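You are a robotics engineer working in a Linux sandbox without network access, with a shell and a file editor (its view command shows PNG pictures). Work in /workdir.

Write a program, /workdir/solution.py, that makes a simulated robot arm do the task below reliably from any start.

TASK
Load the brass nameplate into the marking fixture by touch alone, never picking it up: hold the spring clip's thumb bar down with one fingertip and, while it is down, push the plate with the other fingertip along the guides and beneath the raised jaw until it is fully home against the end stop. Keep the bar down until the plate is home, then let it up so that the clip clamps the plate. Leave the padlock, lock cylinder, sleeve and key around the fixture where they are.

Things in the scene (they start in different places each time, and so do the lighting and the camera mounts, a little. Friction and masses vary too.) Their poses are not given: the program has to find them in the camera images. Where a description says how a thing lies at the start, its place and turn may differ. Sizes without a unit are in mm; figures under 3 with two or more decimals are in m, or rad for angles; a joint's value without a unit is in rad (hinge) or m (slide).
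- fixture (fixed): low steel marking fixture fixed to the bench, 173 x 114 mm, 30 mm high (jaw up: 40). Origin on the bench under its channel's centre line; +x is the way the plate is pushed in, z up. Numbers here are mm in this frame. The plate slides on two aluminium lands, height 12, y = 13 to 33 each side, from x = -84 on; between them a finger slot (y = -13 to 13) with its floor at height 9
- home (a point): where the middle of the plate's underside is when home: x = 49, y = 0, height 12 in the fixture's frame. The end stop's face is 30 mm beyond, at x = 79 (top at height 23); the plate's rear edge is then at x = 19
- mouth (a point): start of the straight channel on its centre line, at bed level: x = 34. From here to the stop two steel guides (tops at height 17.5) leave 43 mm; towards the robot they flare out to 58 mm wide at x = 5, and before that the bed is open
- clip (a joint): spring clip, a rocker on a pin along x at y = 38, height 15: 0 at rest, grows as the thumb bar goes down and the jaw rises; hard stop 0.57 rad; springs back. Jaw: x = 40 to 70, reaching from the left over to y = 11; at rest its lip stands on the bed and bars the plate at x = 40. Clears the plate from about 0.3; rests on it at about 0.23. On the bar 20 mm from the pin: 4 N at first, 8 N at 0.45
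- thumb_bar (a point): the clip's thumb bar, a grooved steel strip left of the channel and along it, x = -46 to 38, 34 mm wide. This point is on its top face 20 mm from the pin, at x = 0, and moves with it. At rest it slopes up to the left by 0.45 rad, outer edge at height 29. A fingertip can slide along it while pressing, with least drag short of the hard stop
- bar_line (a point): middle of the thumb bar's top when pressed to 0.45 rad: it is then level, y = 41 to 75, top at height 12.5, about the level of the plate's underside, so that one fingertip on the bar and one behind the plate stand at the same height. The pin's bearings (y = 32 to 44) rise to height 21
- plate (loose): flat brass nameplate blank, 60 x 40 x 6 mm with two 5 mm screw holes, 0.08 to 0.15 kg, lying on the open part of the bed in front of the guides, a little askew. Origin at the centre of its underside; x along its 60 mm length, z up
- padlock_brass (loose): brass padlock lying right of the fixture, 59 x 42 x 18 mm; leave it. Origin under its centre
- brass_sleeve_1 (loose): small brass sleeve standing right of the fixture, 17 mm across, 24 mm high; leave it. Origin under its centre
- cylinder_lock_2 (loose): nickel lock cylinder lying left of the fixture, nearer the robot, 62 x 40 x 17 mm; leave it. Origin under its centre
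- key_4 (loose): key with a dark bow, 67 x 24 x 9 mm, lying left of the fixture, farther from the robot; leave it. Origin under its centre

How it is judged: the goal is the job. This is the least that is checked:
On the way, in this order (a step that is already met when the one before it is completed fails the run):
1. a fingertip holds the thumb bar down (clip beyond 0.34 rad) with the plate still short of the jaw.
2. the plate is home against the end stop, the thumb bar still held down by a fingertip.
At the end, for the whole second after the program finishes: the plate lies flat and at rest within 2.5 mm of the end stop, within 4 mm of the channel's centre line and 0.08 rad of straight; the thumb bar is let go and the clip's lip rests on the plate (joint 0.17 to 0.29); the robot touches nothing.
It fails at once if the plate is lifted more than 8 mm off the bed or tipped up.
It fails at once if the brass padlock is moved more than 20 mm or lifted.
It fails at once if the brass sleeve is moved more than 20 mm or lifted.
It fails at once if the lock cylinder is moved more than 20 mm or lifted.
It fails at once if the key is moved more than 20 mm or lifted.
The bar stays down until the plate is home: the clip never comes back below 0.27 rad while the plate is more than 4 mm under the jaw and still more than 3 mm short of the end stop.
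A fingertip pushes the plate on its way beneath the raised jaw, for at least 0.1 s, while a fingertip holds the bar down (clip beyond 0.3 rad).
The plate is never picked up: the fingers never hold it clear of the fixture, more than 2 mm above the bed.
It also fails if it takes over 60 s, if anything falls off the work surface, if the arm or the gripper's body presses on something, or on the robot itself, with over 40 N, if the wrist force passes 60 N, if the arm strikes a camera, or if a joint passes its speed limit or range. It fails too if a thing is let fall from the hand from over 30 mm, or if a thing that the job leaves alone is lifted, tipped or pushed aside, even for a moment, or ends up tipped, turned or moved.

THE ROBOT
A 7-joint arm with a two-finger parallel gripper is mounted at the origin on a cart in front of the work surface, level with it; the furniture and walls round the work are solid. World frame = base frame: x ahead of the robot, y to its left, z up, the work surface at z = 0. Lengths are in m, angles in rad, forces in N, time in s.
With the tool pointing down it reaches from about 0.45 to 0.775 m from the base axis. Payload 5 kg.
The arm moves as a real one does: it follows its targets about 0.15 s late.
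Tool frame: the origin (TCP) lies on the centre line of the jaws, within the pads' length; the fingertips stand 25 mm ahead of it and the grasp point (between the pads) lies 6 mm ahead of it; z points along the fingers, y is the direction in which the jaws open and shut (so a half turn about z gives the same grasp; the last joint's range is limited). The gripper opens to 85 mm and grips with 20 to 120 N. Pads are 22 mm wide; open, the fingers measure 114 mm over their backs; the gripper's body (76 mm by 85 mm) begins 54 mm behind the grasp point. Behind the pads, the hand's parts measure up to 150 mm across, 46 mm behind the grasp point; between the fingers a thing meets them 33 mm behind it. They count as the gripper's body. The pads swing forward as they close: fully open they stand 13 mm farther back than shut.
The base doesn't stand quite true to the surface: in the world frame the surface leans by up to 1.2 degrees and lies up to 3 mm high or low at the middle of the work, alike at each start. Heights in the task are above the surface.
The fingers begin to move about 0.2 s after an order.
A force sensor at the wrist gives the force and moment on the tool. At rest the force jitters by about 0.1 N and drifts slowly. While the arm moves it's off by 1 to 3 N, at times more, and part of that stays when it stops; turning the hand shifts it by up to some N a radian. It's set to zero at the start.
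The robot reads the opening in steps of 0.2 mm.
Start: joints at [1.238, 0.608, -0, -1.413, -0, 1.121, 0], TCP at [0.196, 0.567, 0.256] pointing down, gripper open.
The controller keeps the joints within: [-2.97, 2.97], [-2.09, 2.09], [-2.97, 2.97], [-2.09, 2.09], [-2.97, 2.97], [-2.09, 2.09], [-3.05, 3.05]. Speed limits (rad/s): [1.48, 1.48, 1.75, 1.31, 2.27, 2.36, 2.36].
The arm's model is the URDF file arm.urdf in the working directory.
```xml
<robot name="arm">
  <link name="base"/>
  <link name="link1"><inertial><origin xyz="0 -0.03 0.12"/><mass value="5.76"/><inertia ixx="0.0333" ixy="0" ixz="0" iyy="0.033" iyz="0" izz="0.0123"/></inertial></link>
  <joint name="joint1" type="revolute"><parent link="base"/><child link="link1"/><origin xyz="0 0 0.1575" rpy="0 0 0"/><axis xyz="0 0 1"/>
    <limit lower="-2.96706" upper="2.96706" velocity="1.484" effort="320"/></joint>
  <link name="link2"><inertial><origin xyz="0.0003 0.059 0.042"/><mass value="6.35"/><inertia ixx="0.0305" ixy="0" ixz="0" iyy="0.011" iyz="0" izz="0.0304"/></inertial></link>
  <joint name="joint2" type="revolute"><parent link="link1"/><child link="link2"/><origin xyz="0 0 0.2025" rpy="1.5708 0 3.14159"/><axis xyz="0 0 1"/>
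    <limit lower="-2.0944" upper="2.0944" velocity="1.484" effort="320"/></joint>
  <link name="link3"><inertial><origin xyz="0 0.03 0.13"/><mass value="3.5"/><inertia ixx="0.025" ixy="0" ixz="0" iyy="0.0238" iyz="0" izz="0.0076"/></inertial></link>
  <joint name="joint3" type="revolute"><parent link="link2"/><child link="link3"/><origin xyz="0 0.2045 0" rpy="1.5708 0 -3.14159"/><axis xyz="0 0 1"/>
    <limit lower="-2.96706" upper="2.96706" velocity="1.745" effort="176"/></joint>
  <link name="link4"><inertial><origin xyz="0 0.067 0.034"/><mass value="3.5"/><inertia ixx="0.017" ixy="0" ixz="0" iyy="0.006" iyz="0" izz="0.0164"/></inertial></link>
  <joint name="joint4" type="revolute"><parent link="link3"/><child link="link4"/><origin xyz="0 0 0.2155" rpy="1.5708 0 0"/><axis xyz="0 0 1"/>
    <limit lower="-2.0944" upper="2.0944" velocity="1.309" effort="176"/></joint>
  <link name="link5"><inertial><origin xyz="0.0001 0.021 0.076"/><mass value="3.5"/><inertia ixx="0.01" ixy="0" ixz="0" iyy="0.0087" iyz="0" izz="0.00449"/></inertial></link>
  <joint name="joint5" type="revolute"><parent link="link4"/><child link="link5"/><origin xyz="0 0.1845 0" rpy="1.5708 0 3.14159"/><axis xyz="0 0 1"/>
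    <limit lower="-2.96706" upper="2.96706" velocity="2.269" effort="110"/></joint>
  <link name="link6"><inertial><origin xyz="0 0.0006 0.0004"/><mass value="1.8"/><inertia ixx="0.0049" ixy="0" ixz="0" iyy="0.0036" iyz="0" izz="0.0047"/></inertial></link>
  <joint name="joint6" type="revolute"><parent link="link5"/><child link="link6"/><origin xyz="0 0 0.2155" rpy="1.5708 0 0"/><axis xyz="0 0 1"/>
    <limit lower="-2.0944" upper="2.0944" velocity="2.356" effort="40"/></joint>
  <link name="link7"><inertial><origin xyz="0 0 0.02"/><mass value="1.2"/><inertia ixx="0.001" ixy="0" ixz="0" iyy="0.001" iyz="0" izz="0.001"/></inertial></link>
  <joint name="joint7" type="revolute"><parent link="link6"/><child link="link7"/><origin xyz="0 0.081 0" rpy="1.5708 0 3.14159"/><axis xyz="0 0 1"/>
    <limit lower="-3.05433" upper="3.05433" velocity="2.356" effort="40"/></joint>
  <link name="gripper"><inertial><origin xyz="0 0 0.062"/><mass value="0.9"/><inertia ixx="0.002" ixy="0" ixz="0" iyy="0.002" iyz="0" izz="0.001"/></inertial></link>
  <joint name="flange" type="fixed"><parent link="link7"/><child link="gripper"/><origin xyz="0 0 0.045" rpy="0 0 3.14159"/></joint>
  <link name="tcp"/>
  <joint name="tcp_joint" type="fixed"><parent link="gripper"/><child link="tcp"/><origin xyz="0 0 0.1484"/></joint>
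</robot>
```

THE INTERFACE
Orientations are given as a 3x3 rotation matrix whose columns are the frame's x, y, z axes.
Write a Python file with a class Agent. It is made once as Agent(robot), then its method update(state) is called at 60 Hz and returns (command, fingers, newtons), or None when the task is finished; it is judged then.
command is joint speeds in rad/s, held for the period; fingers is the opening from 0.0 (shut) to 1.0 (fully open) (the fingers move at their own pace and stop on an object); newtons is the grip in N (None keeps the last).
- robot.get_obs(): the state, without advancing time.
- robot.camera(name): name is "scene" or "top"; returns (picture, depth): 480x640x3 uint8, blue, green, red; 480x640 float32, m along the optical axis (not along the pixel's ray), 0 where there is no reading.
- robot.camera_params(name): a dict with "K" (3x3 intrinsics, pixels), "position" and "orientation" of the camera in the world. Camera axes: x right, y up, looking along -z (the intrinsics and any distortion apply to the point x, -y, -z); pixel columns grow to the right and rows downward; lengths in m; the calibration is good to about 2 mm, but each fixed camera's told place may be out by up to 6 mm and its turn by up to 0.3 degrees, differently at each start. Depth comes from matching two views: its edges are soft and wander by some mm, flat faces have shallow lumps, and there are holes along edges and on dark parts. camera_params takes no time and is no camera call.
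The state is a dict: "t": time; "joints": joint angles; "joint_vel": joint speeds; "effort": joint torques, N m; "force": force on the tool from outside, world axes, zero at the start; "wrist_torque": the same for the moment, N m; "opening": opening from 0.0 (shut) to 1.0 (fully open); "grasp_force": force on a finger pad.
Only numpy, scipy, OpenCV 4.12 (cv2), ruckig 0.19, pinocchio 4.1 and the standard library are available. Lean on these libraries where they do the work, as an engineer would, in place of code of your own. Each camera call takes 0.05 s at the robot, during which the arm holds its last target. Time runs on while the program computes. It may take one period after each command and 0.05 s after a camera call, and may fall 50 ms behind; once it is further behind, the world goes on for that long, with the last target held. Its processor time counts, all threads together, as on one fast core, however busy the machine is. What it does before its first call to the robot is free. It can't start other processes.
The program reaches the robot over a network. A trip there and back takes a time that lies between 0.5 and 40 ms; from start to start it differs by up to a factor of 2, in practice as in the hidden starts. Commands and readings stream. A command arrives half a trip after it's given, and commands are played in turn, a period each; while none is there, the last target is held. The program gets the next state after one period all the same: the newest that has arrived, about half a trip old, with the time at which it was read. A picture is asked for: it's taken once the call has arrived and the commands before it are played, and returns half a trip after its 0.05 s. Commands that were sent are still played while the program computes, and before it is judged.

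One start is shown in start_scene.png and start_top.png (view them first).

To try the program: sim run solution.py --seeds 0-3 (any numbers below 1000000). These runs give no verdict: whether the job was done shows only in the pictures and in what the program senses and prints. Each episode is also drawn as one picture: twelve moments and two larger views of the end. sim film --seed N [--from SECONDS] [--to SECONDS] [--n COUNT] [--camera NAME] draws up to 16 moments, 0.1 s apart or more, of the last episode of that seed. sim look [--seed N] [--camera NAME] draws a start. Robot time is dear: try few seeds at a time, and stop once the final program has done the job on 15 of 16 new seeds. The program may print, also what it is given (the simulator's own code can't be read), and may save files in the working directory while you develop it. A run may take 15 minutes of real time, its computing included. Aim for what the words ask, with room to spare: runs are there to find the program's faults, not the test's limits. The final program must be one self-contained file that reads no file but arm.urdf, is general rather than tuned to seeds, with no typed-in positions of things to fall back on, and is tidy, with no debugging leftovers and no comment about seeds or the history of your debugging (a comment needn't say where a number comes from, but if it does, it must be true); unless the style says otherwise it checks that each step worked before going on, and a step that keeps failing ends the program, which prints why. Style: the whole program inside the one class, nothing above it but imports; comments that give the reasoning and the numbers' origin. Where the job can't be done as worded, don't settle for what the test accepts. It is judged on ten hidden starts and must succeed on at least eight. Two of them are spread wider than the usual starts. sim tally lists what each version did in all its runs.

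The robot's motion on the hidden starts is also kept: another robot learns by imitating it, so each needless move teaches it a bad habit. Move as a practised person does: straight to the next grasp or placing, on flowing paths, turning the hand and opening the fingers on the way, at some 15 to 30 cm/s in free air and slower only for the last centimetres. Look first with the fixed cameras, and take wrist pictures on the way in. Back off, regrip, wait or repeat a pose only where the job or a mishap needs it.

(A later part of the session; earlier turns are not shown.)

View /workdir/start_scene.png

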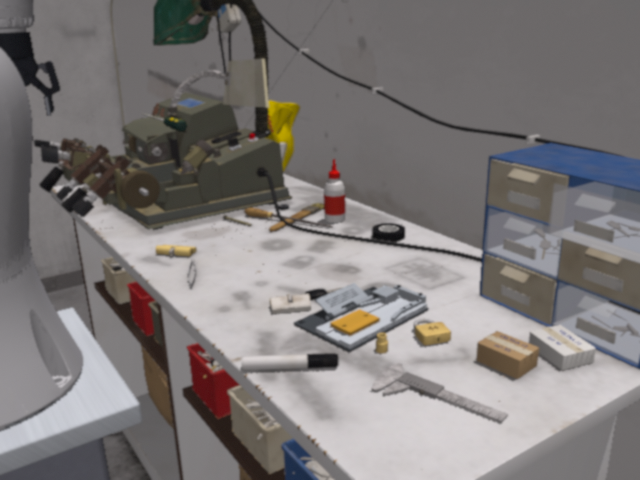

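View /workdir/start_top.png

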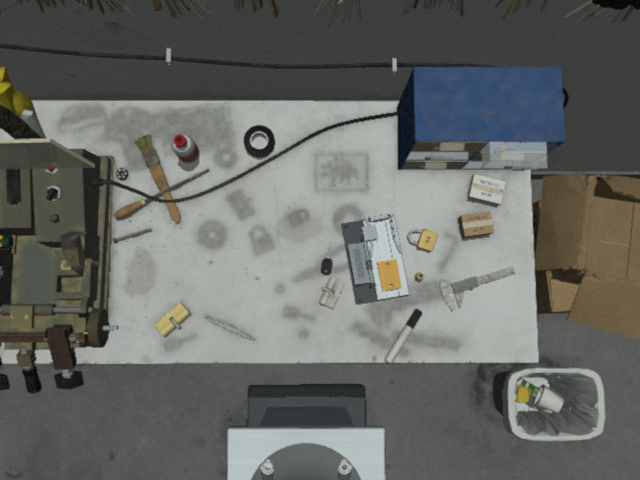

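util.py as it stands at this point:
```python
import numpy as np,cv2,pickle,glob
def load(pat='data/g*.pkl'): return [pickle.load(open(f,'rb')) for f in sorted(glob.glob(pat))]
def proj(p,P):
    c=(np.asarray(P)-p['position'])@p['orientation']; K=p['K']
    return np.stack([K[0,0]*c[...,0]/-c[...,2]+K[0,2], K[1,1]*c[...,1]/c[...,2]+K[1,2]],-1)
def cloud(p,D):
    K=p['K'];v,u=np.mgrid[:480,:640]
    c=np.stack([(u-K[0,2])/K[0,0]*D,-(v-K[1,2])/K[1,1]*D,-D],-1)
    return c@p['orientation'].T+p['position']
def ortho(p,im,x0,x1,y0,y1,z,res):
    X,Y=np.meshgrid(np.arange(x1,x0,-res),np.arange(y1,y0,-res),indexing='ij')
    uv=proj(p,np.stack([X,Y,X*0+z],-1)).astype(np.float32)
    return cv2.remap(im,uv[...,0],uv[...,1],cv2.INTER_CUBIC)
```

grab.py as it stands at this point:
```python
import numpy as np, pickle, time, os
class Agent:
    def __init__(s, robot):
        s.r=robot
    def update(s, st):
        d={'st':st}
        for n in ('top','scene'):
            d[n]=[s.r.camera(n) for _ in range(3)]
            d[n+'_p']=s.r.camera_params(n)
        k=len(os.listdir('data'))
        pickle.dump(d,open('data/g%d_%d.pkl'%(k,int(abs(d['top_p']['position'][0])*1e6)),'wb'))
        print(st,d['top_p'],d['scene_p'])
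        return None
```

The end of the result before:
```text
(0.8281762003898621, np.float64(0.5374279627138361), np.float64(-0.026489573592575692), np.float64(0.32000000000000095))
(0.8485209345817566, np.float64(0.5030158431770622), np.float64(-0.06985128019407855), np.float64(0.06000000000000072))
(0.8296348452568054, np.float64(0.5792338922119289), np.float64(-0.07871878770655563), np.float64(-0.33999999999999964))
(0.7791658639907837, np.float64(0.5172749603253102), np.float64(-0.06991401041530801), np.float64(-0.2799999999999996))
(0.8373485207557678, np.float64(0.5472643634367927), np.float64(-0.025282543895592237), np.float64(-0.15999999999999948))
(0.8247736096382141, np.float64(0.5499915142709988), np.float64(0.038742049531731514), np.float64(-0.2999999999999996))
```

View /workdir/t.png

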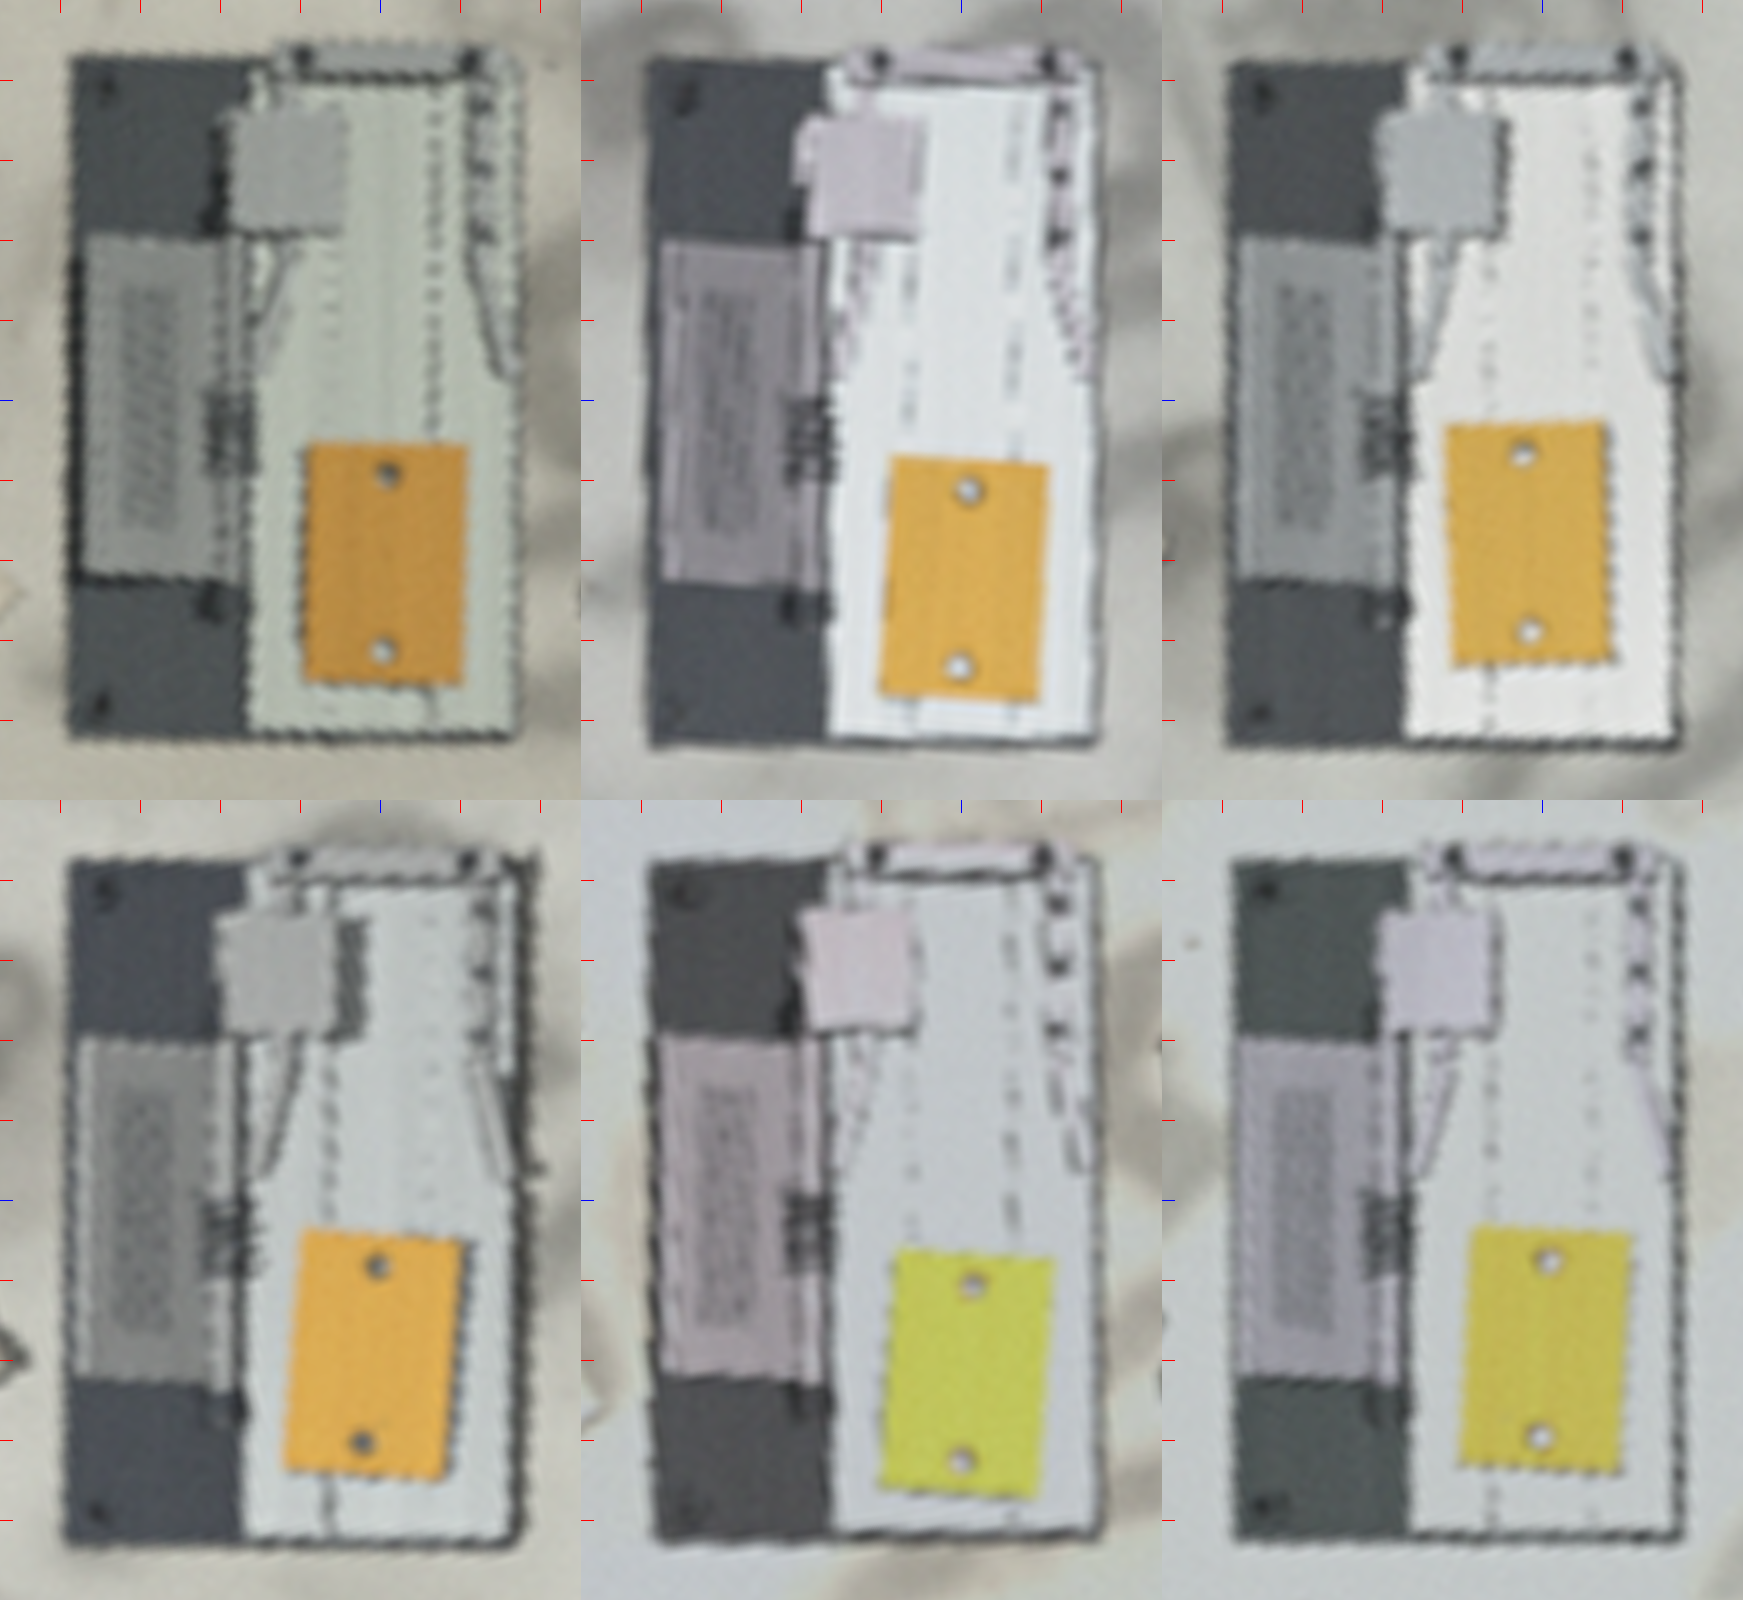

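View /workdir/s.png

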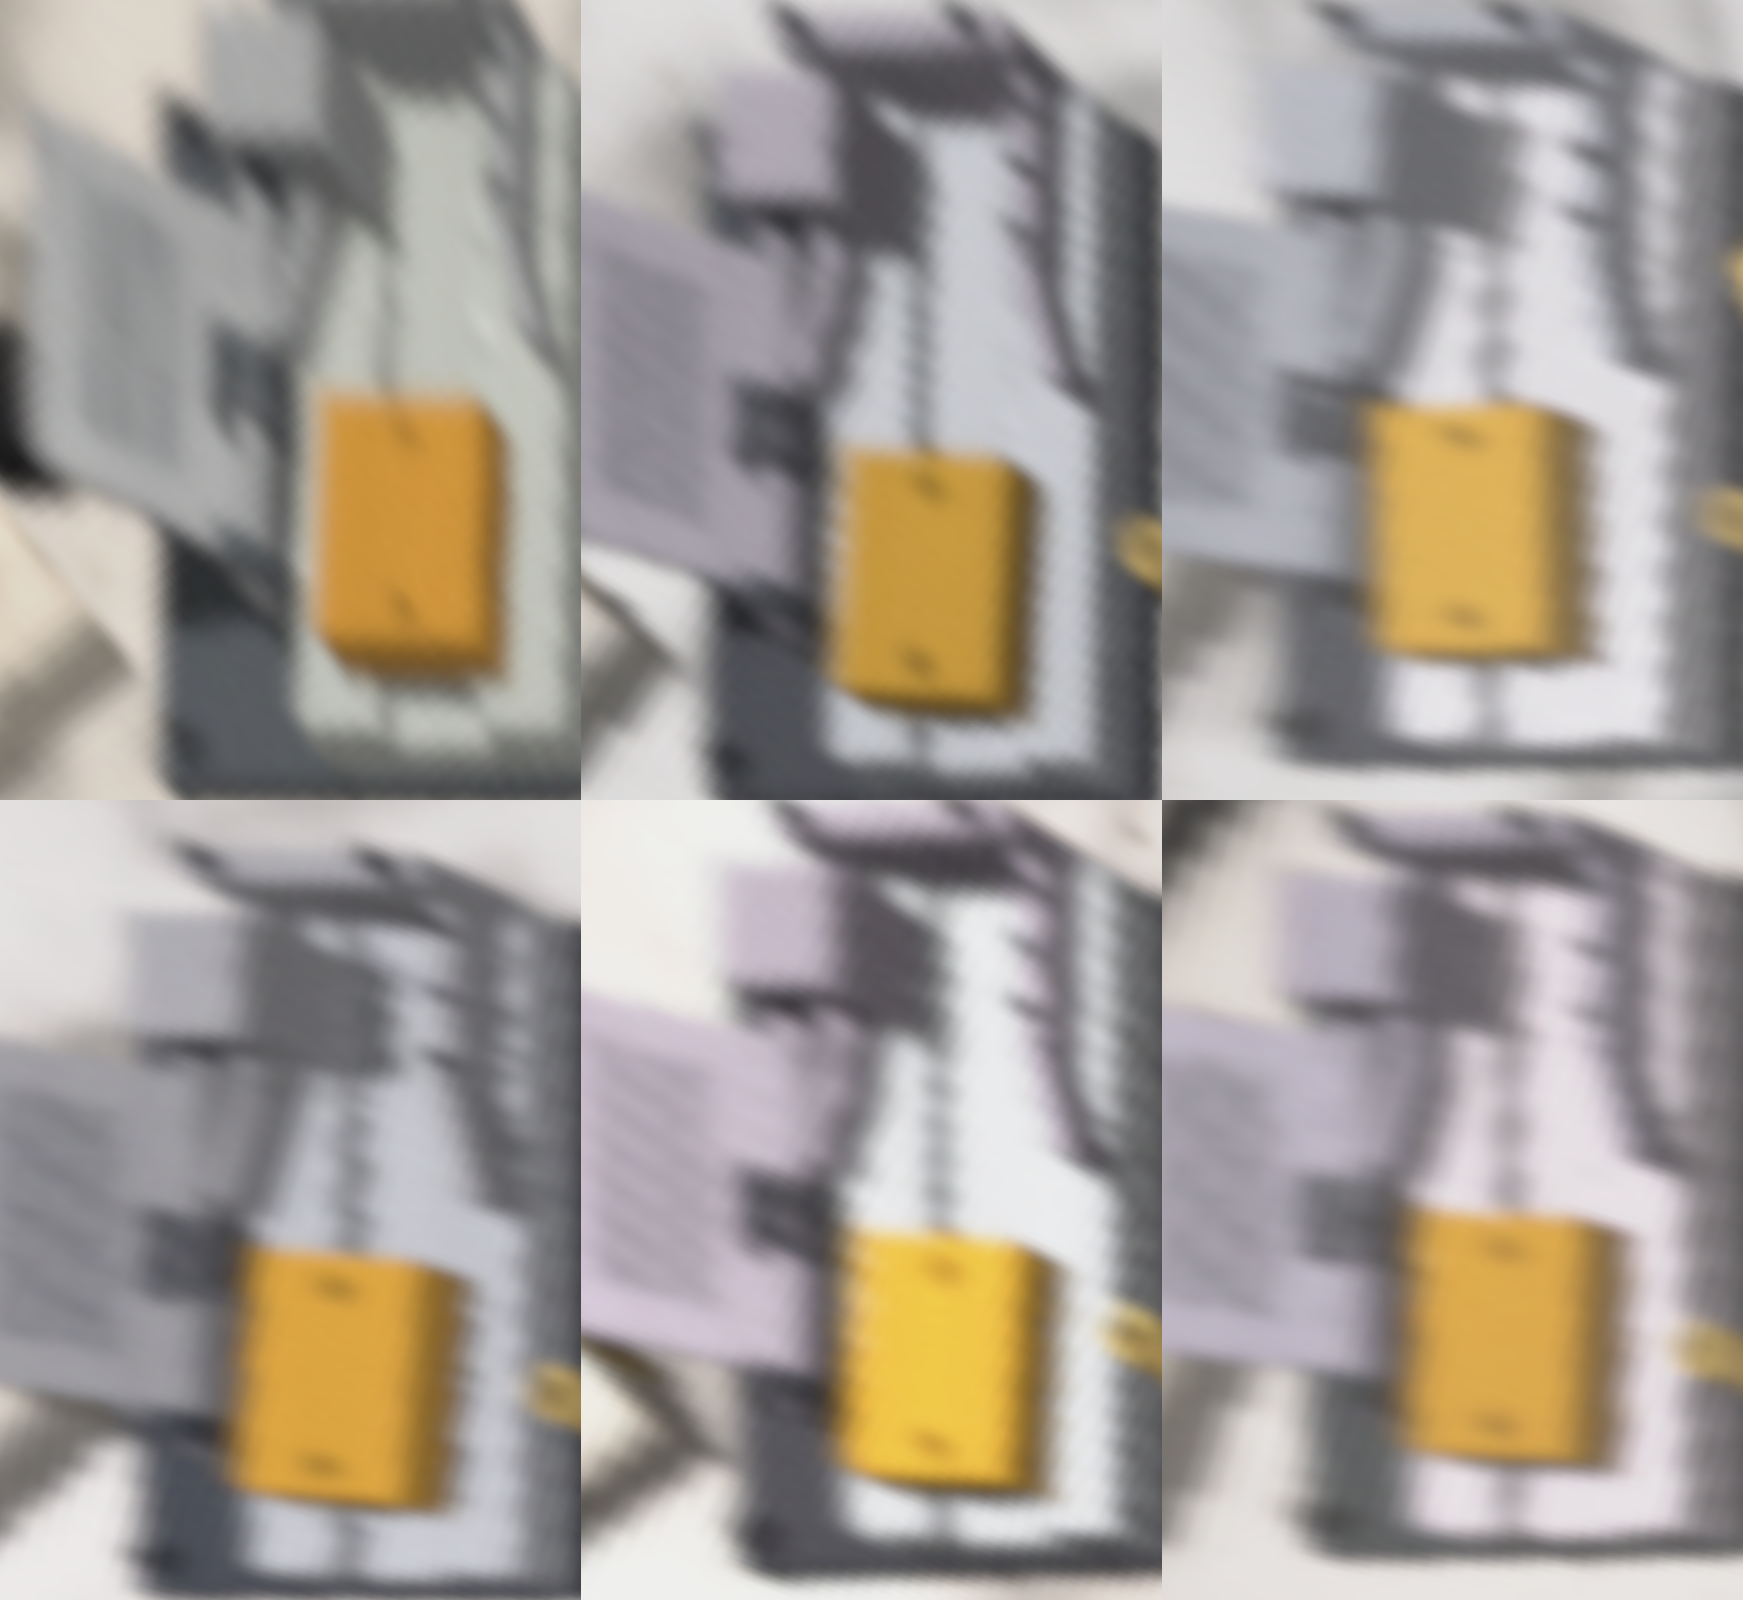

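```bash
cd /workdir; cat > v4.py <<'E'
from util import *
ds=load();out=[]
for d in ds:
    v=ortho(d['top_p'],d['top'][0][0],-.02,.2,-.2,.2,0,.0005)
    for x in range(0,200,20):cv2.line(v,(0,int((200-x)*2)),(12,int((200-x)*2)),(0,0,255))
    for y in range(-180,200,20):cv2.line(v,(int((200-y)*2),0),(int((200-y)*2),12),(0,0,255) if y else (255,0,0))
    out.append(v)
cv2.imwrite('t.png',np.vstack([np.hstack(out[k:k+2]) for k in (0,2,4)]))
E
python v4.py
```

View /workdir/t.png

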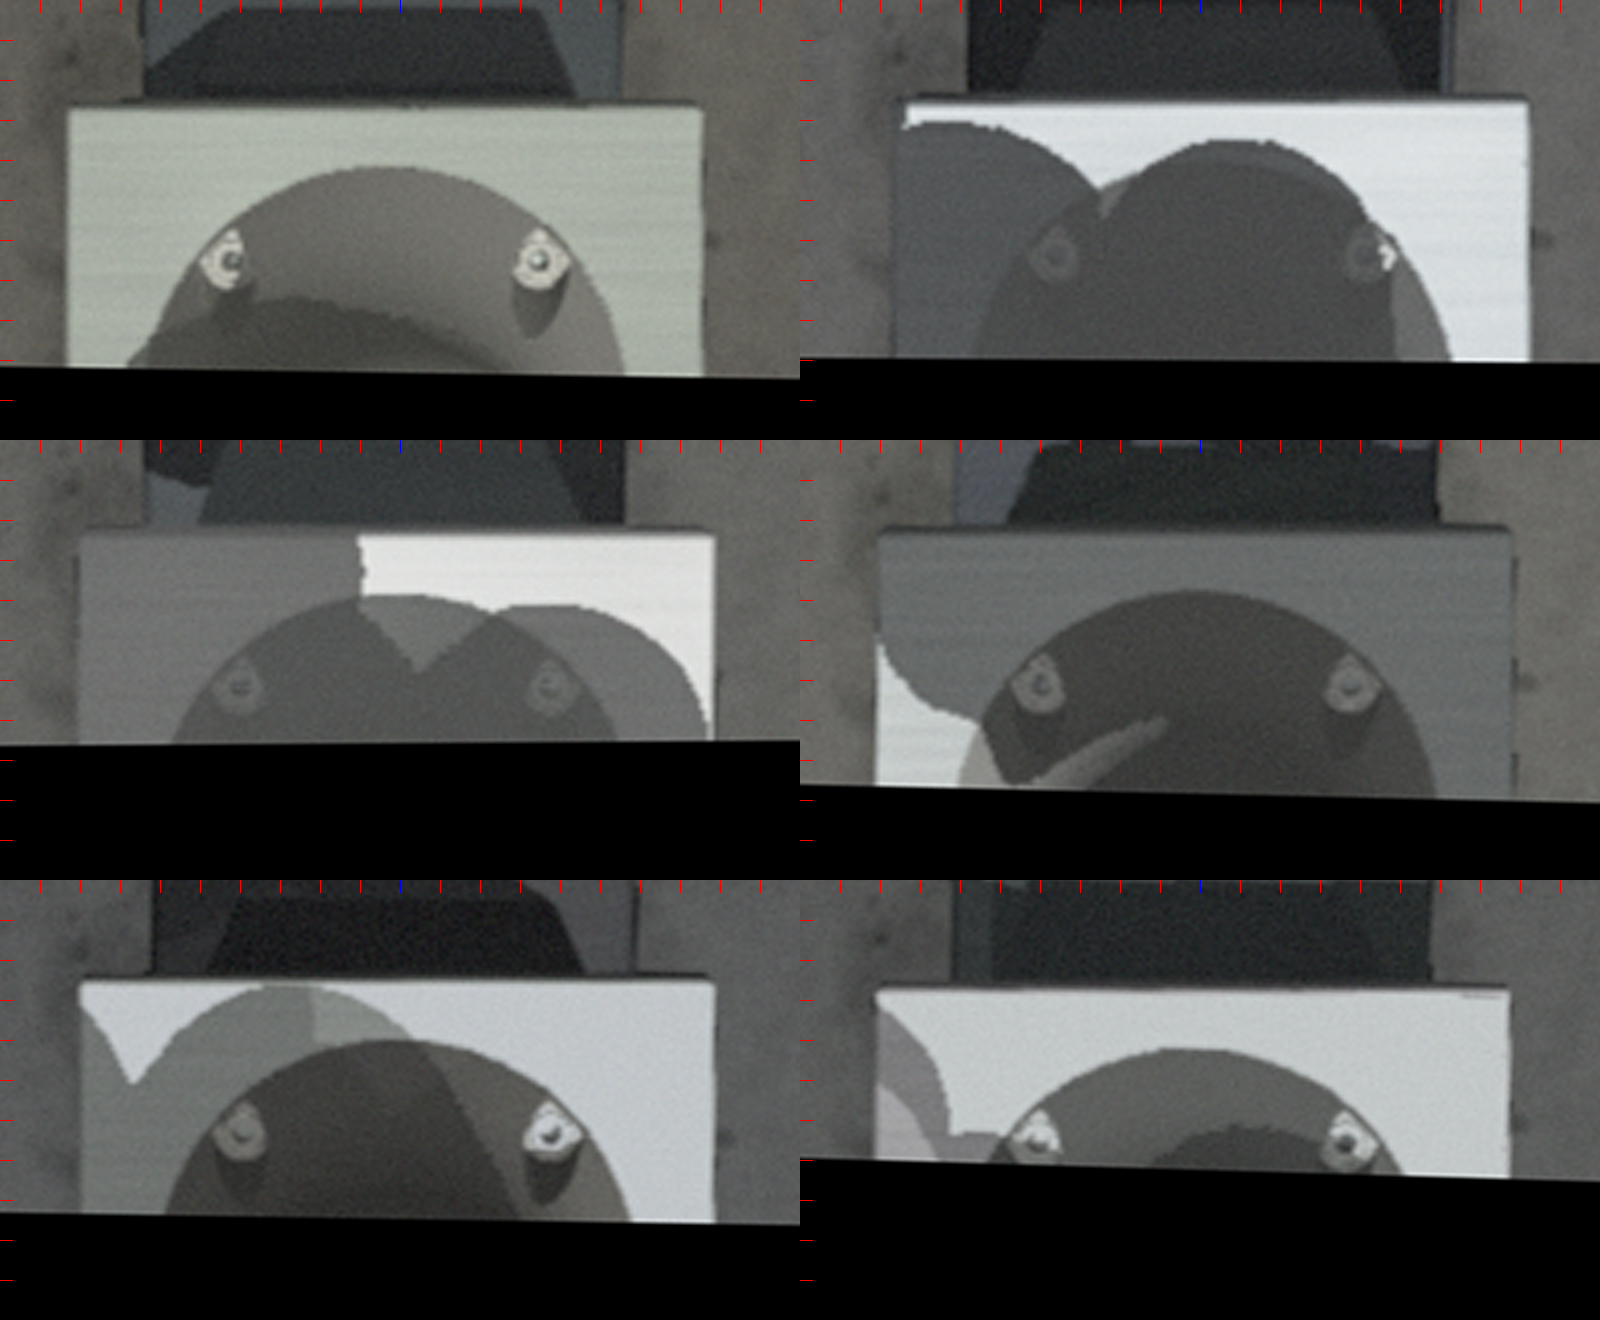

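```bash
cd /workdir; cat > v5.py <<'E'
from util import *
import pinocchio as pin
ds=load();d=ds[0]
H=np.full((180,220),-.1)
for n in('top','scene'):
    D=d[n][0][1];C=cloud(d[n+'_p'],D)[D>0]
    i=((.95-C[:,0])/.005).astype(int);j=((.8-C[:,1])/.005).astype(int);m=(i>=0)&(i<180)&(j>=0)&(j<220)
    np.maximum.at(H,(i[m],j[m]),C[m,2])
np.set_printoptions(linewidth=200)
print('     ',np.round(.8-.05*np.arange(14),2))
for i in range(18):print(round(.95-.05*i,2),np.array([int(H[i*10:i*10+10,j*10:j*10+10].max()*1000) for j in range(14)]))
m=pin.buildModelFromUrdf('arm.urdf');dd=m.createData();pin.framesForwardKinematics(m,dd,d['st']['joints']);print(dd.oMf[m.getFrameId('tcp')])
E
python v5.py
```

```text
      [0.8  0.75 0.7  0.65 0.6  0.55 0.5  0.45 0.4  0.35 0.3  0.25 0.2  0.15]
0.95 [-100 -100 -100 -100 -100 -100 -100 -100 -100 -100 -100 -100 -100 -100]
0.9 [-100 -100  268 -100 -100 -100 -100 -100 -100 -100   22 -100 -100 -100]
0.85 [429 428 428 427 426 426 425 424 465 427 468 474 471 452]
0.8 [427 426 428 421 412 208  21  18  18  18  67 479  10  18]
0.75 [430 310 315 428 410 427 410 135  15  22 113 111   9  19]
0.7 [431 222 311 316 324 427 426 340 307  18  86  83  10  10]
0.65 [431 288 229 231 298 320 329 330 293  36  19  13   9   7]
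0.6 [232 266 237 223 220 160 163 143  31  14  17  11   9   9]
0.55 [208 223 227 206 209 214 172 180  37  14  13  12  10  10]
0.5 [149 192 194 199 204 205 160 176 124  13  12   9  10  13]
0.45 [175 183 184 185 184  87 108 112  13  14  15  11   9  13]
0.4 [130 139 112 134 129 148 150 146 150  20  27  18  12  11]
0.35 [277 286 152 160 161 146 160 160 146  21  24  10  14   9]
0.3 [334 334 338 294 340 338 133 125  13  10   8  11  10   7]
0.25 [ 143  159  167  178  426  431  338   85 -100 -100 -100 -100 -100 -100]
0.2 [ -59 -100  -29 -100  186  385  337  204  215  228  266 -100 -100   -3]
0.15 [-100 -100 -100 -100 -100 -100   30   48   68 -100  105  242  250  289]
0.1 [-100 -100 -100 -100 -100 -100 -100 -100 -100 -100 -100 -100    8   50]
  R =
    0.326684     0.945134 -6.24162e-06
    0.945134    -0.326684 -1.05867e-05
-1.20449e-05 -2.44067e-06           -1
  p = 0.196008 0.567066 0.256318
```

```bash
cd /workdir; cat > exp1.py <<'E'
import numpy as np, pickle, cv2, pinocchio as pin
class Agent:
    def __init__(s, robot):
        s.r=robot; s.m=pin.buildModelFromUrdf('arm.urdf'); s.d=s.m.createData(); s.f=s.m.getFrameId('tcp'); s.g=s.run(); s.shots=[]; s.log=[];s.open=60/85
    def fk(s,q):
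        pin.framesForwardKinematics(s.m,s.d,q); return s.d.oMf[s.f].copy()
    def R(s,a): return np.array([[np.cos(a),np.sin(a),0],[np.sin(a),-np.cos(a),0],[0,0,-1]])
    def step(s,p,a):
        q=s.q.copy()
        for _ in range(3):
            M=s.fk(q); e=np.r_[p-M.translation,pin.log3(s.R(a)@M.rotation.T)]
            J=pin.computeFrameJacobian(s.m,s.d,q,s.f,pin.LOCAL_WORLD_ALIGNED); J[:,2]=0
            q+=np.linalg.lstsq(J,e,rcond=None)[0]
        v=(q-s.q)*60; s.q=q; s.p=p; s.a=a
        return v,s.open,100
    def move(s,p,a,T):
        p0,a0=s.p,s.a;n=int(T*60)
        for i in range(1,n+1):
            u=i/n;u=u**3*(10-15*u+6*u*u)
            yield s.step(p0+(np.array(p)-p0)*u,a0+(a-a0)*u)
    def wait(s,T): yield from s.move(s.p,s.a,T)
    def shot(s):
        d={'st':s.st}
        for n in('top','scene'): d[n]=[s.r.camera(n)]; d[n+'_p']=s.r.camera_params(n)
        s.shots.append(d)
    def run(s):
        s.q=s.st['joints'].copy();M=s.fk(s.q);s.p=M.translation;s.a=np.arctan2(M.rotation[1,0],M.rotation[0,0])
        s.shot()
        yield from s.move([.43,.2,.22],.3,2); yield from s.wait(.5); s.shot()
        yield from s.move([.47,-.03,.075],-.65,1.8); yield from s.wait(.5); s.shot()
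        yield from s.move([.47,-.03,.075],-1.05,.8); yield from s.wait(.5); s.shot()
        yield from s.move([.47,-.03,.075],-.2,1); yield from s.wait(.5); s.shot()
        yield from s.move([.47,-.03,.075],.55,1); yield from s.wait(.5); s.shot()
        pickle.dump((s.shots,s.log),open('data/e1.pkl','wb'))
    def update(s, st):
        s.st=st
        c=next(s.g,None); s.log.append((st,s.q.copy())); return c
E
sim run exp1.py --seeds 3; cat > v6.py <<'E'
from util import *
import pinocchio as pin
sh,log=pickle.load(open('data/e1.pkl','rb'))
m=pin.buildModelFromUrdf('arm.urdf');dd=m.createData()
def fk(q): pin.framesForwardKinematics(m,dd,q);return dd.oMf[m.getFrameId('tcp')].copy()
A=[];B=[]
for d in sh[2:]:
    M=fk(d['st']['joints']);print(M.translation,d['st']['opening']*85,d['st']['force'])
    for n,L in(('scene',A),('top',B)):
        u,v=proj(d[n+'_p'],M.translation).astype(int);k=7 if n=='scene' else 4;h=420//k
        im=cv2.resize(d[n][0][0][v-h:v+h,u-h:u+h],None,fx=k,fy=k,interpolation=cv2.INTER_CUBIC)
        for sy in(-1,1):
            for x in(-.011,.011):
                for y in(.03,.038):
                    for z in(.0198,-.0177):
                        q=(proj(d[n+'_p'],M.act(np.array([x,sy*y,z])))-[u-h,v-h]+.5)*k-.5
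                        cv2.circle(im,tuple(q.round().astype(int)),2,(0,0,255),-1)
        L.append(im)
cv2.imwrite('s.png',np.vstack([np.hstack(A[:2]),np.hstack(A[2:])]))
cv2.imwrite('t.png',np.vstack([np.hstack([sh[k]['top'][0][0],sh[k]['scene'][0][0]]) for k in(1,2)]))
E
python v6.py
```

View /workdir/t.png

View /workdir/s.png

```text
seed 3: ran (11.11 s)
  peaks (forces smoothed over 0.04 s; joint_speed as a share of its limit): {'wrist_N': 1.28, 'joint_speed': 0.64}
seed 3 drawn, picture: /workdir/pics/film_7_3.png
1 run
[ 0.46999924 -0.02999883  0.0750025 ] 60.06135831381734 [-0.493996   -0.94924762 -0.37470114]
[ 0.46999949 -0.02999787  0.07500032] 60.06135831381734 [-0.5257252  -1.13088475 -0.02369205]
[ 0.4700009  -0.03000077  0.07499943] 60.06135831381734 [ 0.14303871 -1.04354435 -0.4090951 ]
[ 0.47000036 -0.03000261  0.07500074] 60.06135831381734 [-0.01725157 -0.53961834 -0.48287876]
```

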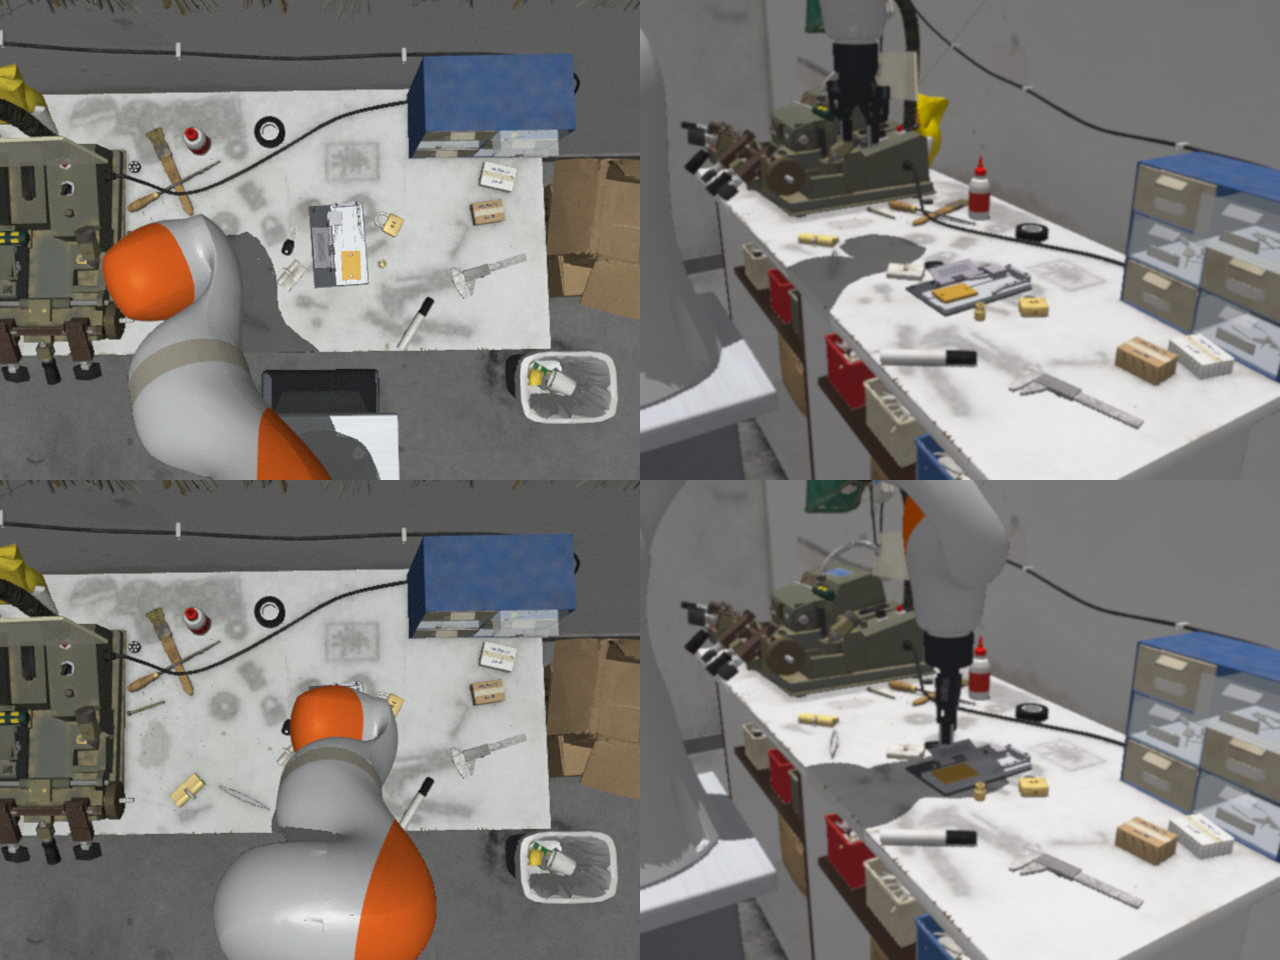

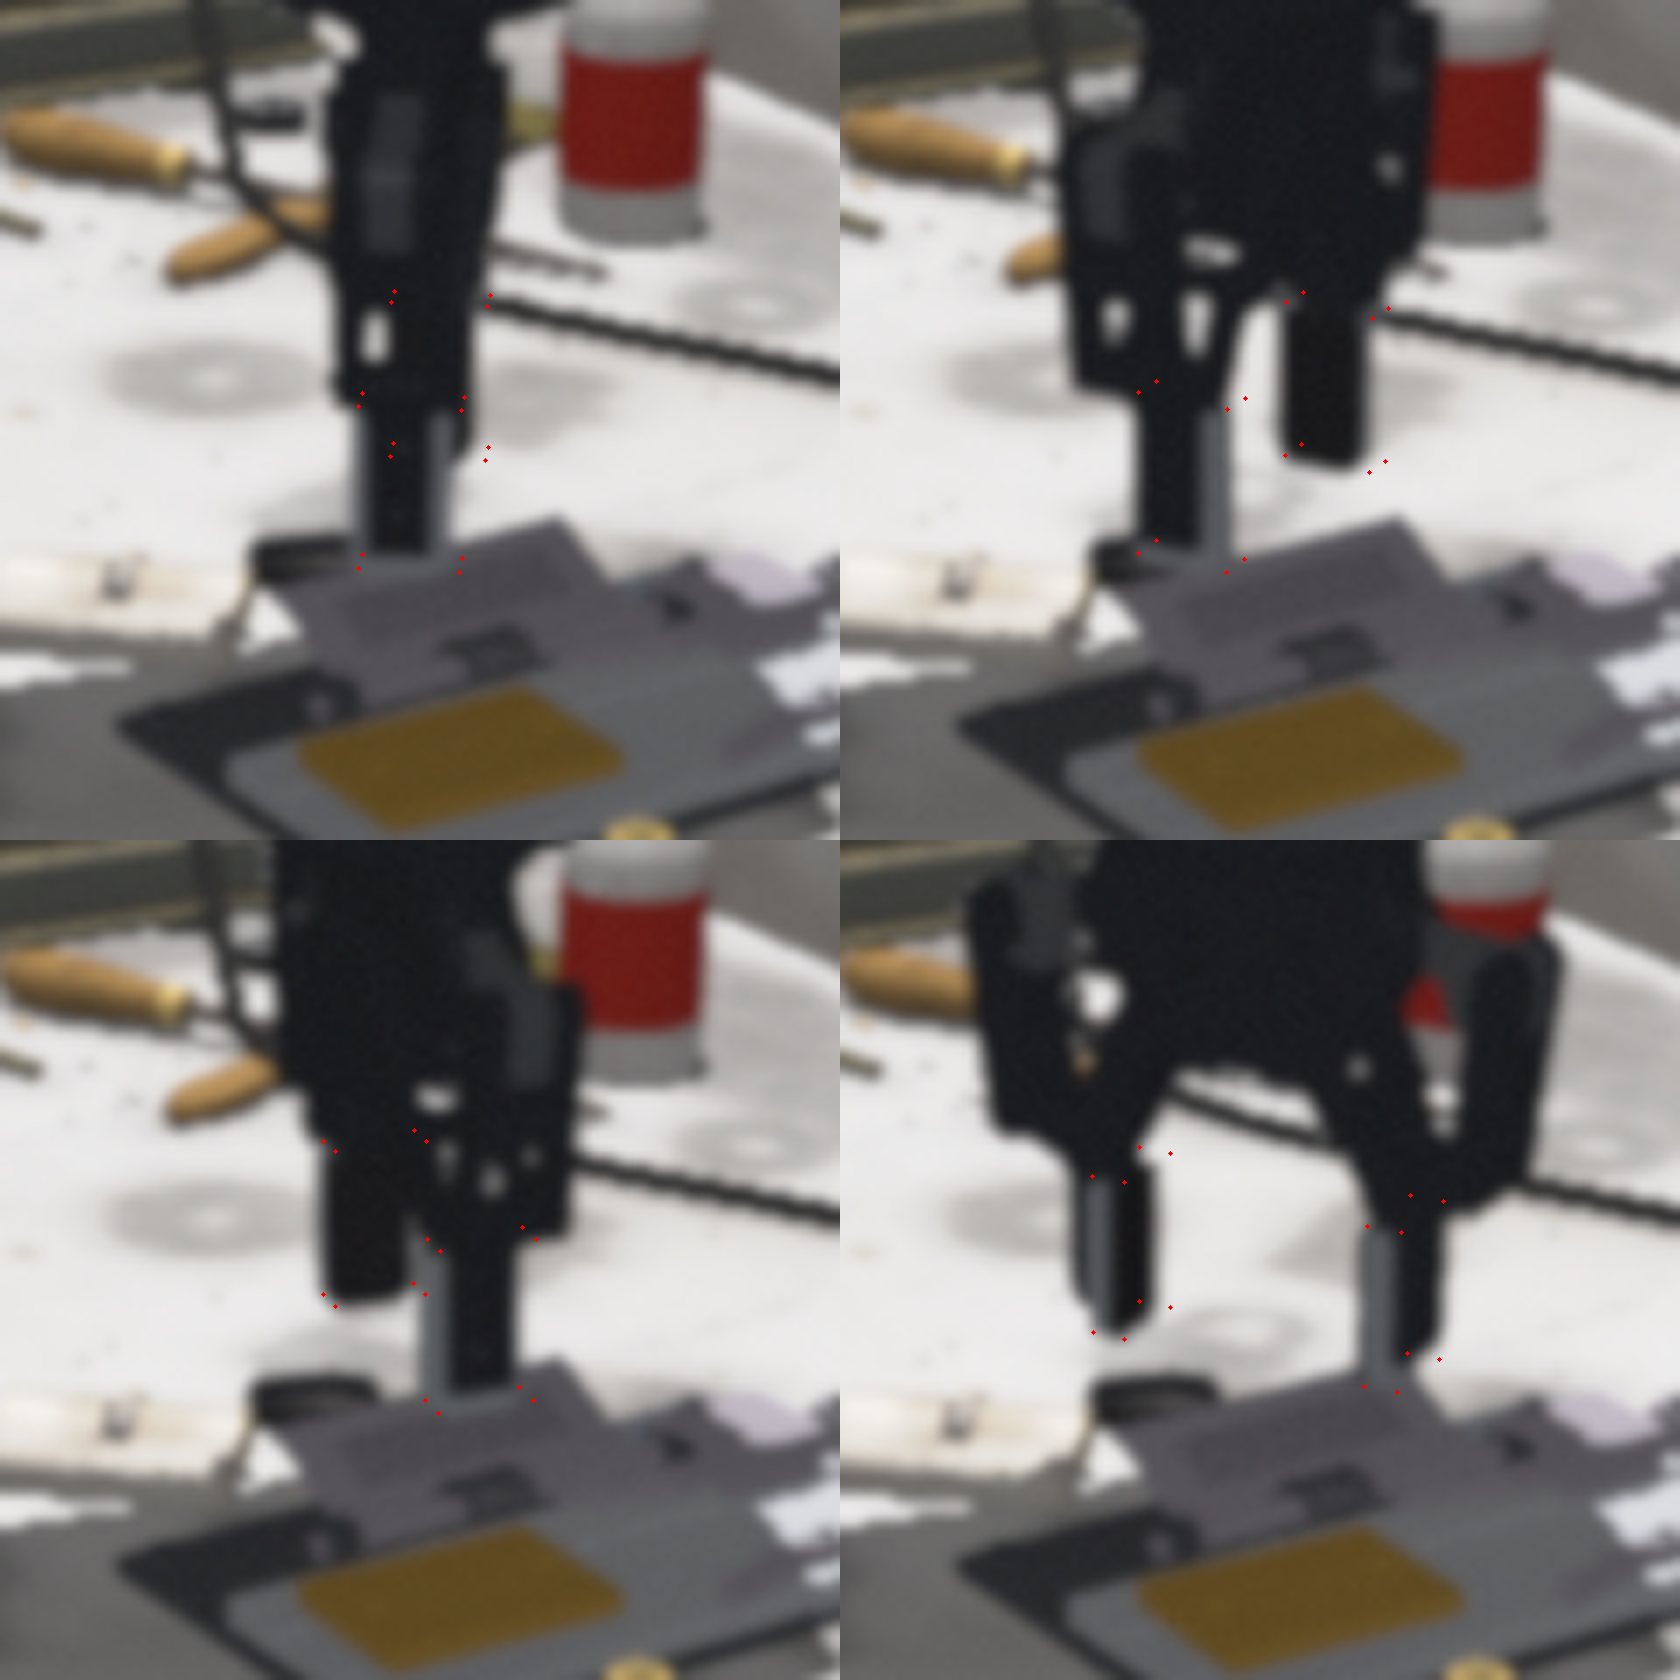

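```bash
cd /workdir; cat > grab.py <<'E'
import numpy as np, pickle
class Agent:
    def __init__(s, robot):
        s.r=robot
    def update(s, st):
        d={'st':st}
        for n in ('top','scene'):
            d[n]=[s.r.camera(n)]
            d[n+'_p']=s.r.camera_params(n)
        k=int(abs(d['top_p']['position'][0])*1e6)
        pickle.dump(d,open('data/gx_%d.pkl'%k,'wb')); print(k)
        return None
E
sim run grab.py --seeds 6-19 | grep -v peaks | paste -s | tr -s ' \t' ' '
cat > v7.py <<'E'
from util import *
from scipy.optimize import minimize
from scipy.ndimage import map_coordinates
import time
ds=load()
def rot(a): return np.array([[np.cos(a),-np.sin(a)],[np.sin(a),np.cos(a)]])
def seg(a,b,z):
    a,b=np.array(a,float),np.array(b,float);L=np.linalg.norm(b-a);t=np.linspace(0,1,int(L/2)+1)[:,None];u=(b-a)/L
    P=a+t*(b-a);return np.c_[P/1e3,np.full(len(P),z/1e3),np.tile([u[1],-u[0]],(len(P),1))]
def score(img,p,plane,E,pose,soft):
    R=rot(pose[2]);P=E[:,:2]@R.T+pose[:2];N=E[:,3:]@R.T*.0015
    Q=np.stack([P-N,P+N]);z=Q@plane[:2]+plane[2]+E[:,2]
    uv=proj(p,np.dstack([Q,z]));v=map_coordinates(img,[uv[...,1],uv[...,0]],order=1,mode='nearest')
    return np.arcsinh((v[0]-v[1])/soft).mean()
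def mount(r,f,w):
    a=np.linspace(-1.05,1.05,120)
    return [np.c_[r/1e3*np.cos(a),r/1e3*np.sin(a),0*a,-np.cos(a),-np.sin(a)],seg((f,-w+5),(f,w-5),0),np.vstack([seg((65,-w),(f-5,-w),0),seg((f-5,w),(65,w),0)])]
def bench(d):
    p=d['top_p'];D=d['top'][0][1];C=cloud(p,D)
    m=(D>0)&(C[...,0]>.36)&(C[...,0]<.8)&(C[...,1]>-.45)&(C[...,1]<.35)&(abs(C[...,2])<.03)
    P=C[m];w=np.ones(len(P),bool);A=np.c_[P[:,:2],np.ones(len(P))]
    for t in(.012,.008,.007,.007):
        c=np.linalg.lstsq(A[w],P[w,2],rcond=None)[0];r=P[:,2]-A@c;w=abs(r)<t
    m=(D>0)&(C[...,0]<.13)&(abs(C[...,1])<.14)&(np.hypot(C[...,0],C[...,1])>.135)&(abs(C[...,2])<.03)
    return c,np.median(C[m][:,2]),m.sum()
ref=None;R=[]
for d in ds:
    p=d['top_p'];g=cv2.GaussianBlur(d['top'][0][0].mean(2),(0,0),.6)
    c,zm,n=bench(d);pl=np.array([0,0,zm]);parts=mount(121,149.5,159);E=np.vstack(parts)
    grid=[(x,y,0) for x in np.arange(-.014,.015,.002) for y in np.arange(-.014,.015,.002)]
    b=max(grid,key=lambda q:score(g,p,pl,E,np.array(q),5))
    sc=np.array([1e-3,1e-3,5e-3])
    o=minimize(lambda u:-score(g,p,pl,E,u*sc,5),b/sc,method='Nelder-Mead',options=dict(initial_simplex=b/sc+np.vstack([np.zeros(3),np.eye(3)]),xatol=.02))
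    q=o.x*sc
    dims=[]
    for k,v0 in enumerate((121,149.5,159)):
        vs=v0+np.arange(-3,3,.1);ss=[]
        for v in vs:
            a=[121,149.5,159];a[k]=v;ss.append(score(g,p,pl,mount(*a)[k],q,5))
        dims.append(vs[np.argmax(ss)])
    X,Y=np.meshgrid(np.arange(.8,.3,-.001),np.arange(.36,-.5,-.001),indexing='ij');P=np.dstack([X,Y])@rot(q[2]).T+q[:2]
    uv=proj(p,np.dstack([P,P@c[:2]+c[2]])).astype(np.float32);O=cv2.remap(g.astype(np.float32),uv[...,0],uv[...,1],cv2.INTER_CUBIC)
    O=cv2.GaussianBlur(O,(0,0),1.5)-cv2.GaussianBlur(O,(0,0),8)
    if ref is None:ref=O
    M=np.array([[1,0,0],[0,1,0]],np.float32);mask=((abs(X-.55)>.13)|(abs(Y+.02)>.24))&(Y>-.47)&~((X>.68)&(Y<-.13))
    _,M=cv2.findTransformECC(ref,O,M,cv2.MOTION_EUCLIDEAN,(3,60,1e-5),mask.astype(np.uint8),1)
    e=M@[400,280,1]-[400,280]
    r=[*q[:2]*1e3,np.degrees(q[2]),zm*1e3,-o.fun,*dims,-e[1],-e[0],np.degrees(np.arcsin(M[0,1])),(c@[.52,-.04,1]-zm)*1e3,*np.degrees(c[:2])];R.append(r)
np.set_printoptions(precision=2,suppress=True,linewidth=200);R=np.array(R);print('mx my myaw zm score r f w | ex ey eyaw | zbench tilt');print(R);print(R.mean(0));print(R.std(0))
E
python v7.py
```

```text
seed 6: ran (1.42 s) printed: 377619 seed 7: ran (1.42 s) printed: 394452 seed 8: ran (1.42 s) printed: 368683 seed 9: ran (1.41 s) printed: 367429 seed 10: ran (1.41 s) printed: 382460 seed 11: ran (1.42 s) printed: 370663 seed 12: ran (1.41 s) printed: 374436 seed 13: ran (1.42 s) printed: 393531 seed 14: ran (1.41 s) printed: 369491 seed 15: ran (1.41 s) printed: 373251 seed 16: ran (1.41 s) printed: 367298 seed 17: ran (1.42 s) printed: 390405 seed 18: ran (1.42 s) printed: 364335 seed 19: ran (1.42 s) printed: 374858 14 run
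mx my myaw zm score r f w | ex ey eyaw | zbench tilt
[[ -3.94   7.33   0.24  -3.33   2.85 121.2  149.4  158.8    0.    -0.     0.    -0.79  -0.2    1.25]
 [ -0.82  -6.49  -0.04  -0.67   2.45 121.7  149.1  157.7    1.71   3.59   0.4   -1.62  -0.1    0.88]
 [  4.36   1.96  -0.08   8.08   2.38 121.1  149.5  157.5   -1.69   0.31   0.11  -1.67  -0.15   1.07]
 [  4.9    2.89   0.45   5.28   1.93 121.3  149.2  157.    -0.66  -4.37  -0.24  -0.39  -0.     1.16]
 [  0.36   1.67  -0.09   1.25   3.01 120.9  149.6  157.8   -1.64   0.88   0.17  -1.6   -0.15   1.14]
 [ -4.75   4.1   -0.07  -1.52   3.16 120.9  149.6  158.3   -0.84  -0.17   0.05  -3.37  -0.22   1.02]
 [  1.27   5.28   0.14  -8.72   1.86 121.4  149.   157.8    2.14   0.94   0.12  -2.09  -0.24   1.26]
 [ -2.75  -4.83  -0.04   3.28   3.06 121.2  149.2  158.2   -0.55   2.19   0.26  -1.33  -0.     0.73]
 [  7.33   3.68   0.11   0.61   3.19 121.1  149.5  158.6   -0.2   -0.67  -0.03  -1.89   0.02   1.  ]
 [ -0.92  -1.45   0.1    1.57   3.04 120.9  149.7  158.6    0.67  -0.04   0.07  -2.06  -0.16   1.09]
 [ -0.73   4.17   0.26  10.19   2.31 121.4  149.   156.9   -2.05   1.83   0.18  -3.66  -0.21   0.98]
 [ -8.36  -0.82   0.25  -5.78   2.75 121.   149.8  159.3    2.11  -0.26   0.05  -4.02  -0.29   1.  ]
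 [ -0.83   2.72   0.26   1.93   3.1  121.   149.6  159.     0.16   0.25   0.08  -1.65  -0.29   1.25]
 [  1.39   5.87  -0.06   2.56   3.18 121.   149.5  158.3   -1.56   0.59   0.09  -1.57   0.08   1.22]
 [  3.58   5.89   0.28  -3.39   2.82 121.3  149.3  158.3    0.26   0.75   0.14   0.07  -0.11   1.27]
 [  0.23  -3.53   0.28  -0.97   3.03 121.   149.6  159.6    0.89   0.76   0.14  -0.28   0.01   0.87]
 [  1.44   3.24  -0.15   6.37   2.79 121.1  149.3  157.3   -2.16   2.75   0.27  -2.85  -0.12   1.25]
 [ -4.57   3.77   0.21   4.32   2.93 121.1  149.4  158.2   -1.93  -1.12  -0.05  -1.8   -0.27   1.06]
 [  3.81   2.52   0.07   0.36   2.81 121.4  149.2  158.6    0.44   0.76   0.11   0.47  -0.02   1.1 ]
 [  1.85  -1.57   0.29  -3.18   2.83 121.2  149.4  158.1    1.     0.9    0.15  -0.37   0.06   1.11]]
[  0.14   1.82   0.12   0.91   2.77 121.16 149.4  158.19  -0.19   0.49   0.1   -1.62  -0.12   1.09]
[3.69 3.67 0.16 4.53 0.38 0.2  0.22 0.7  1.34 1.57 0.13 1.18 0.12 0.14]
```

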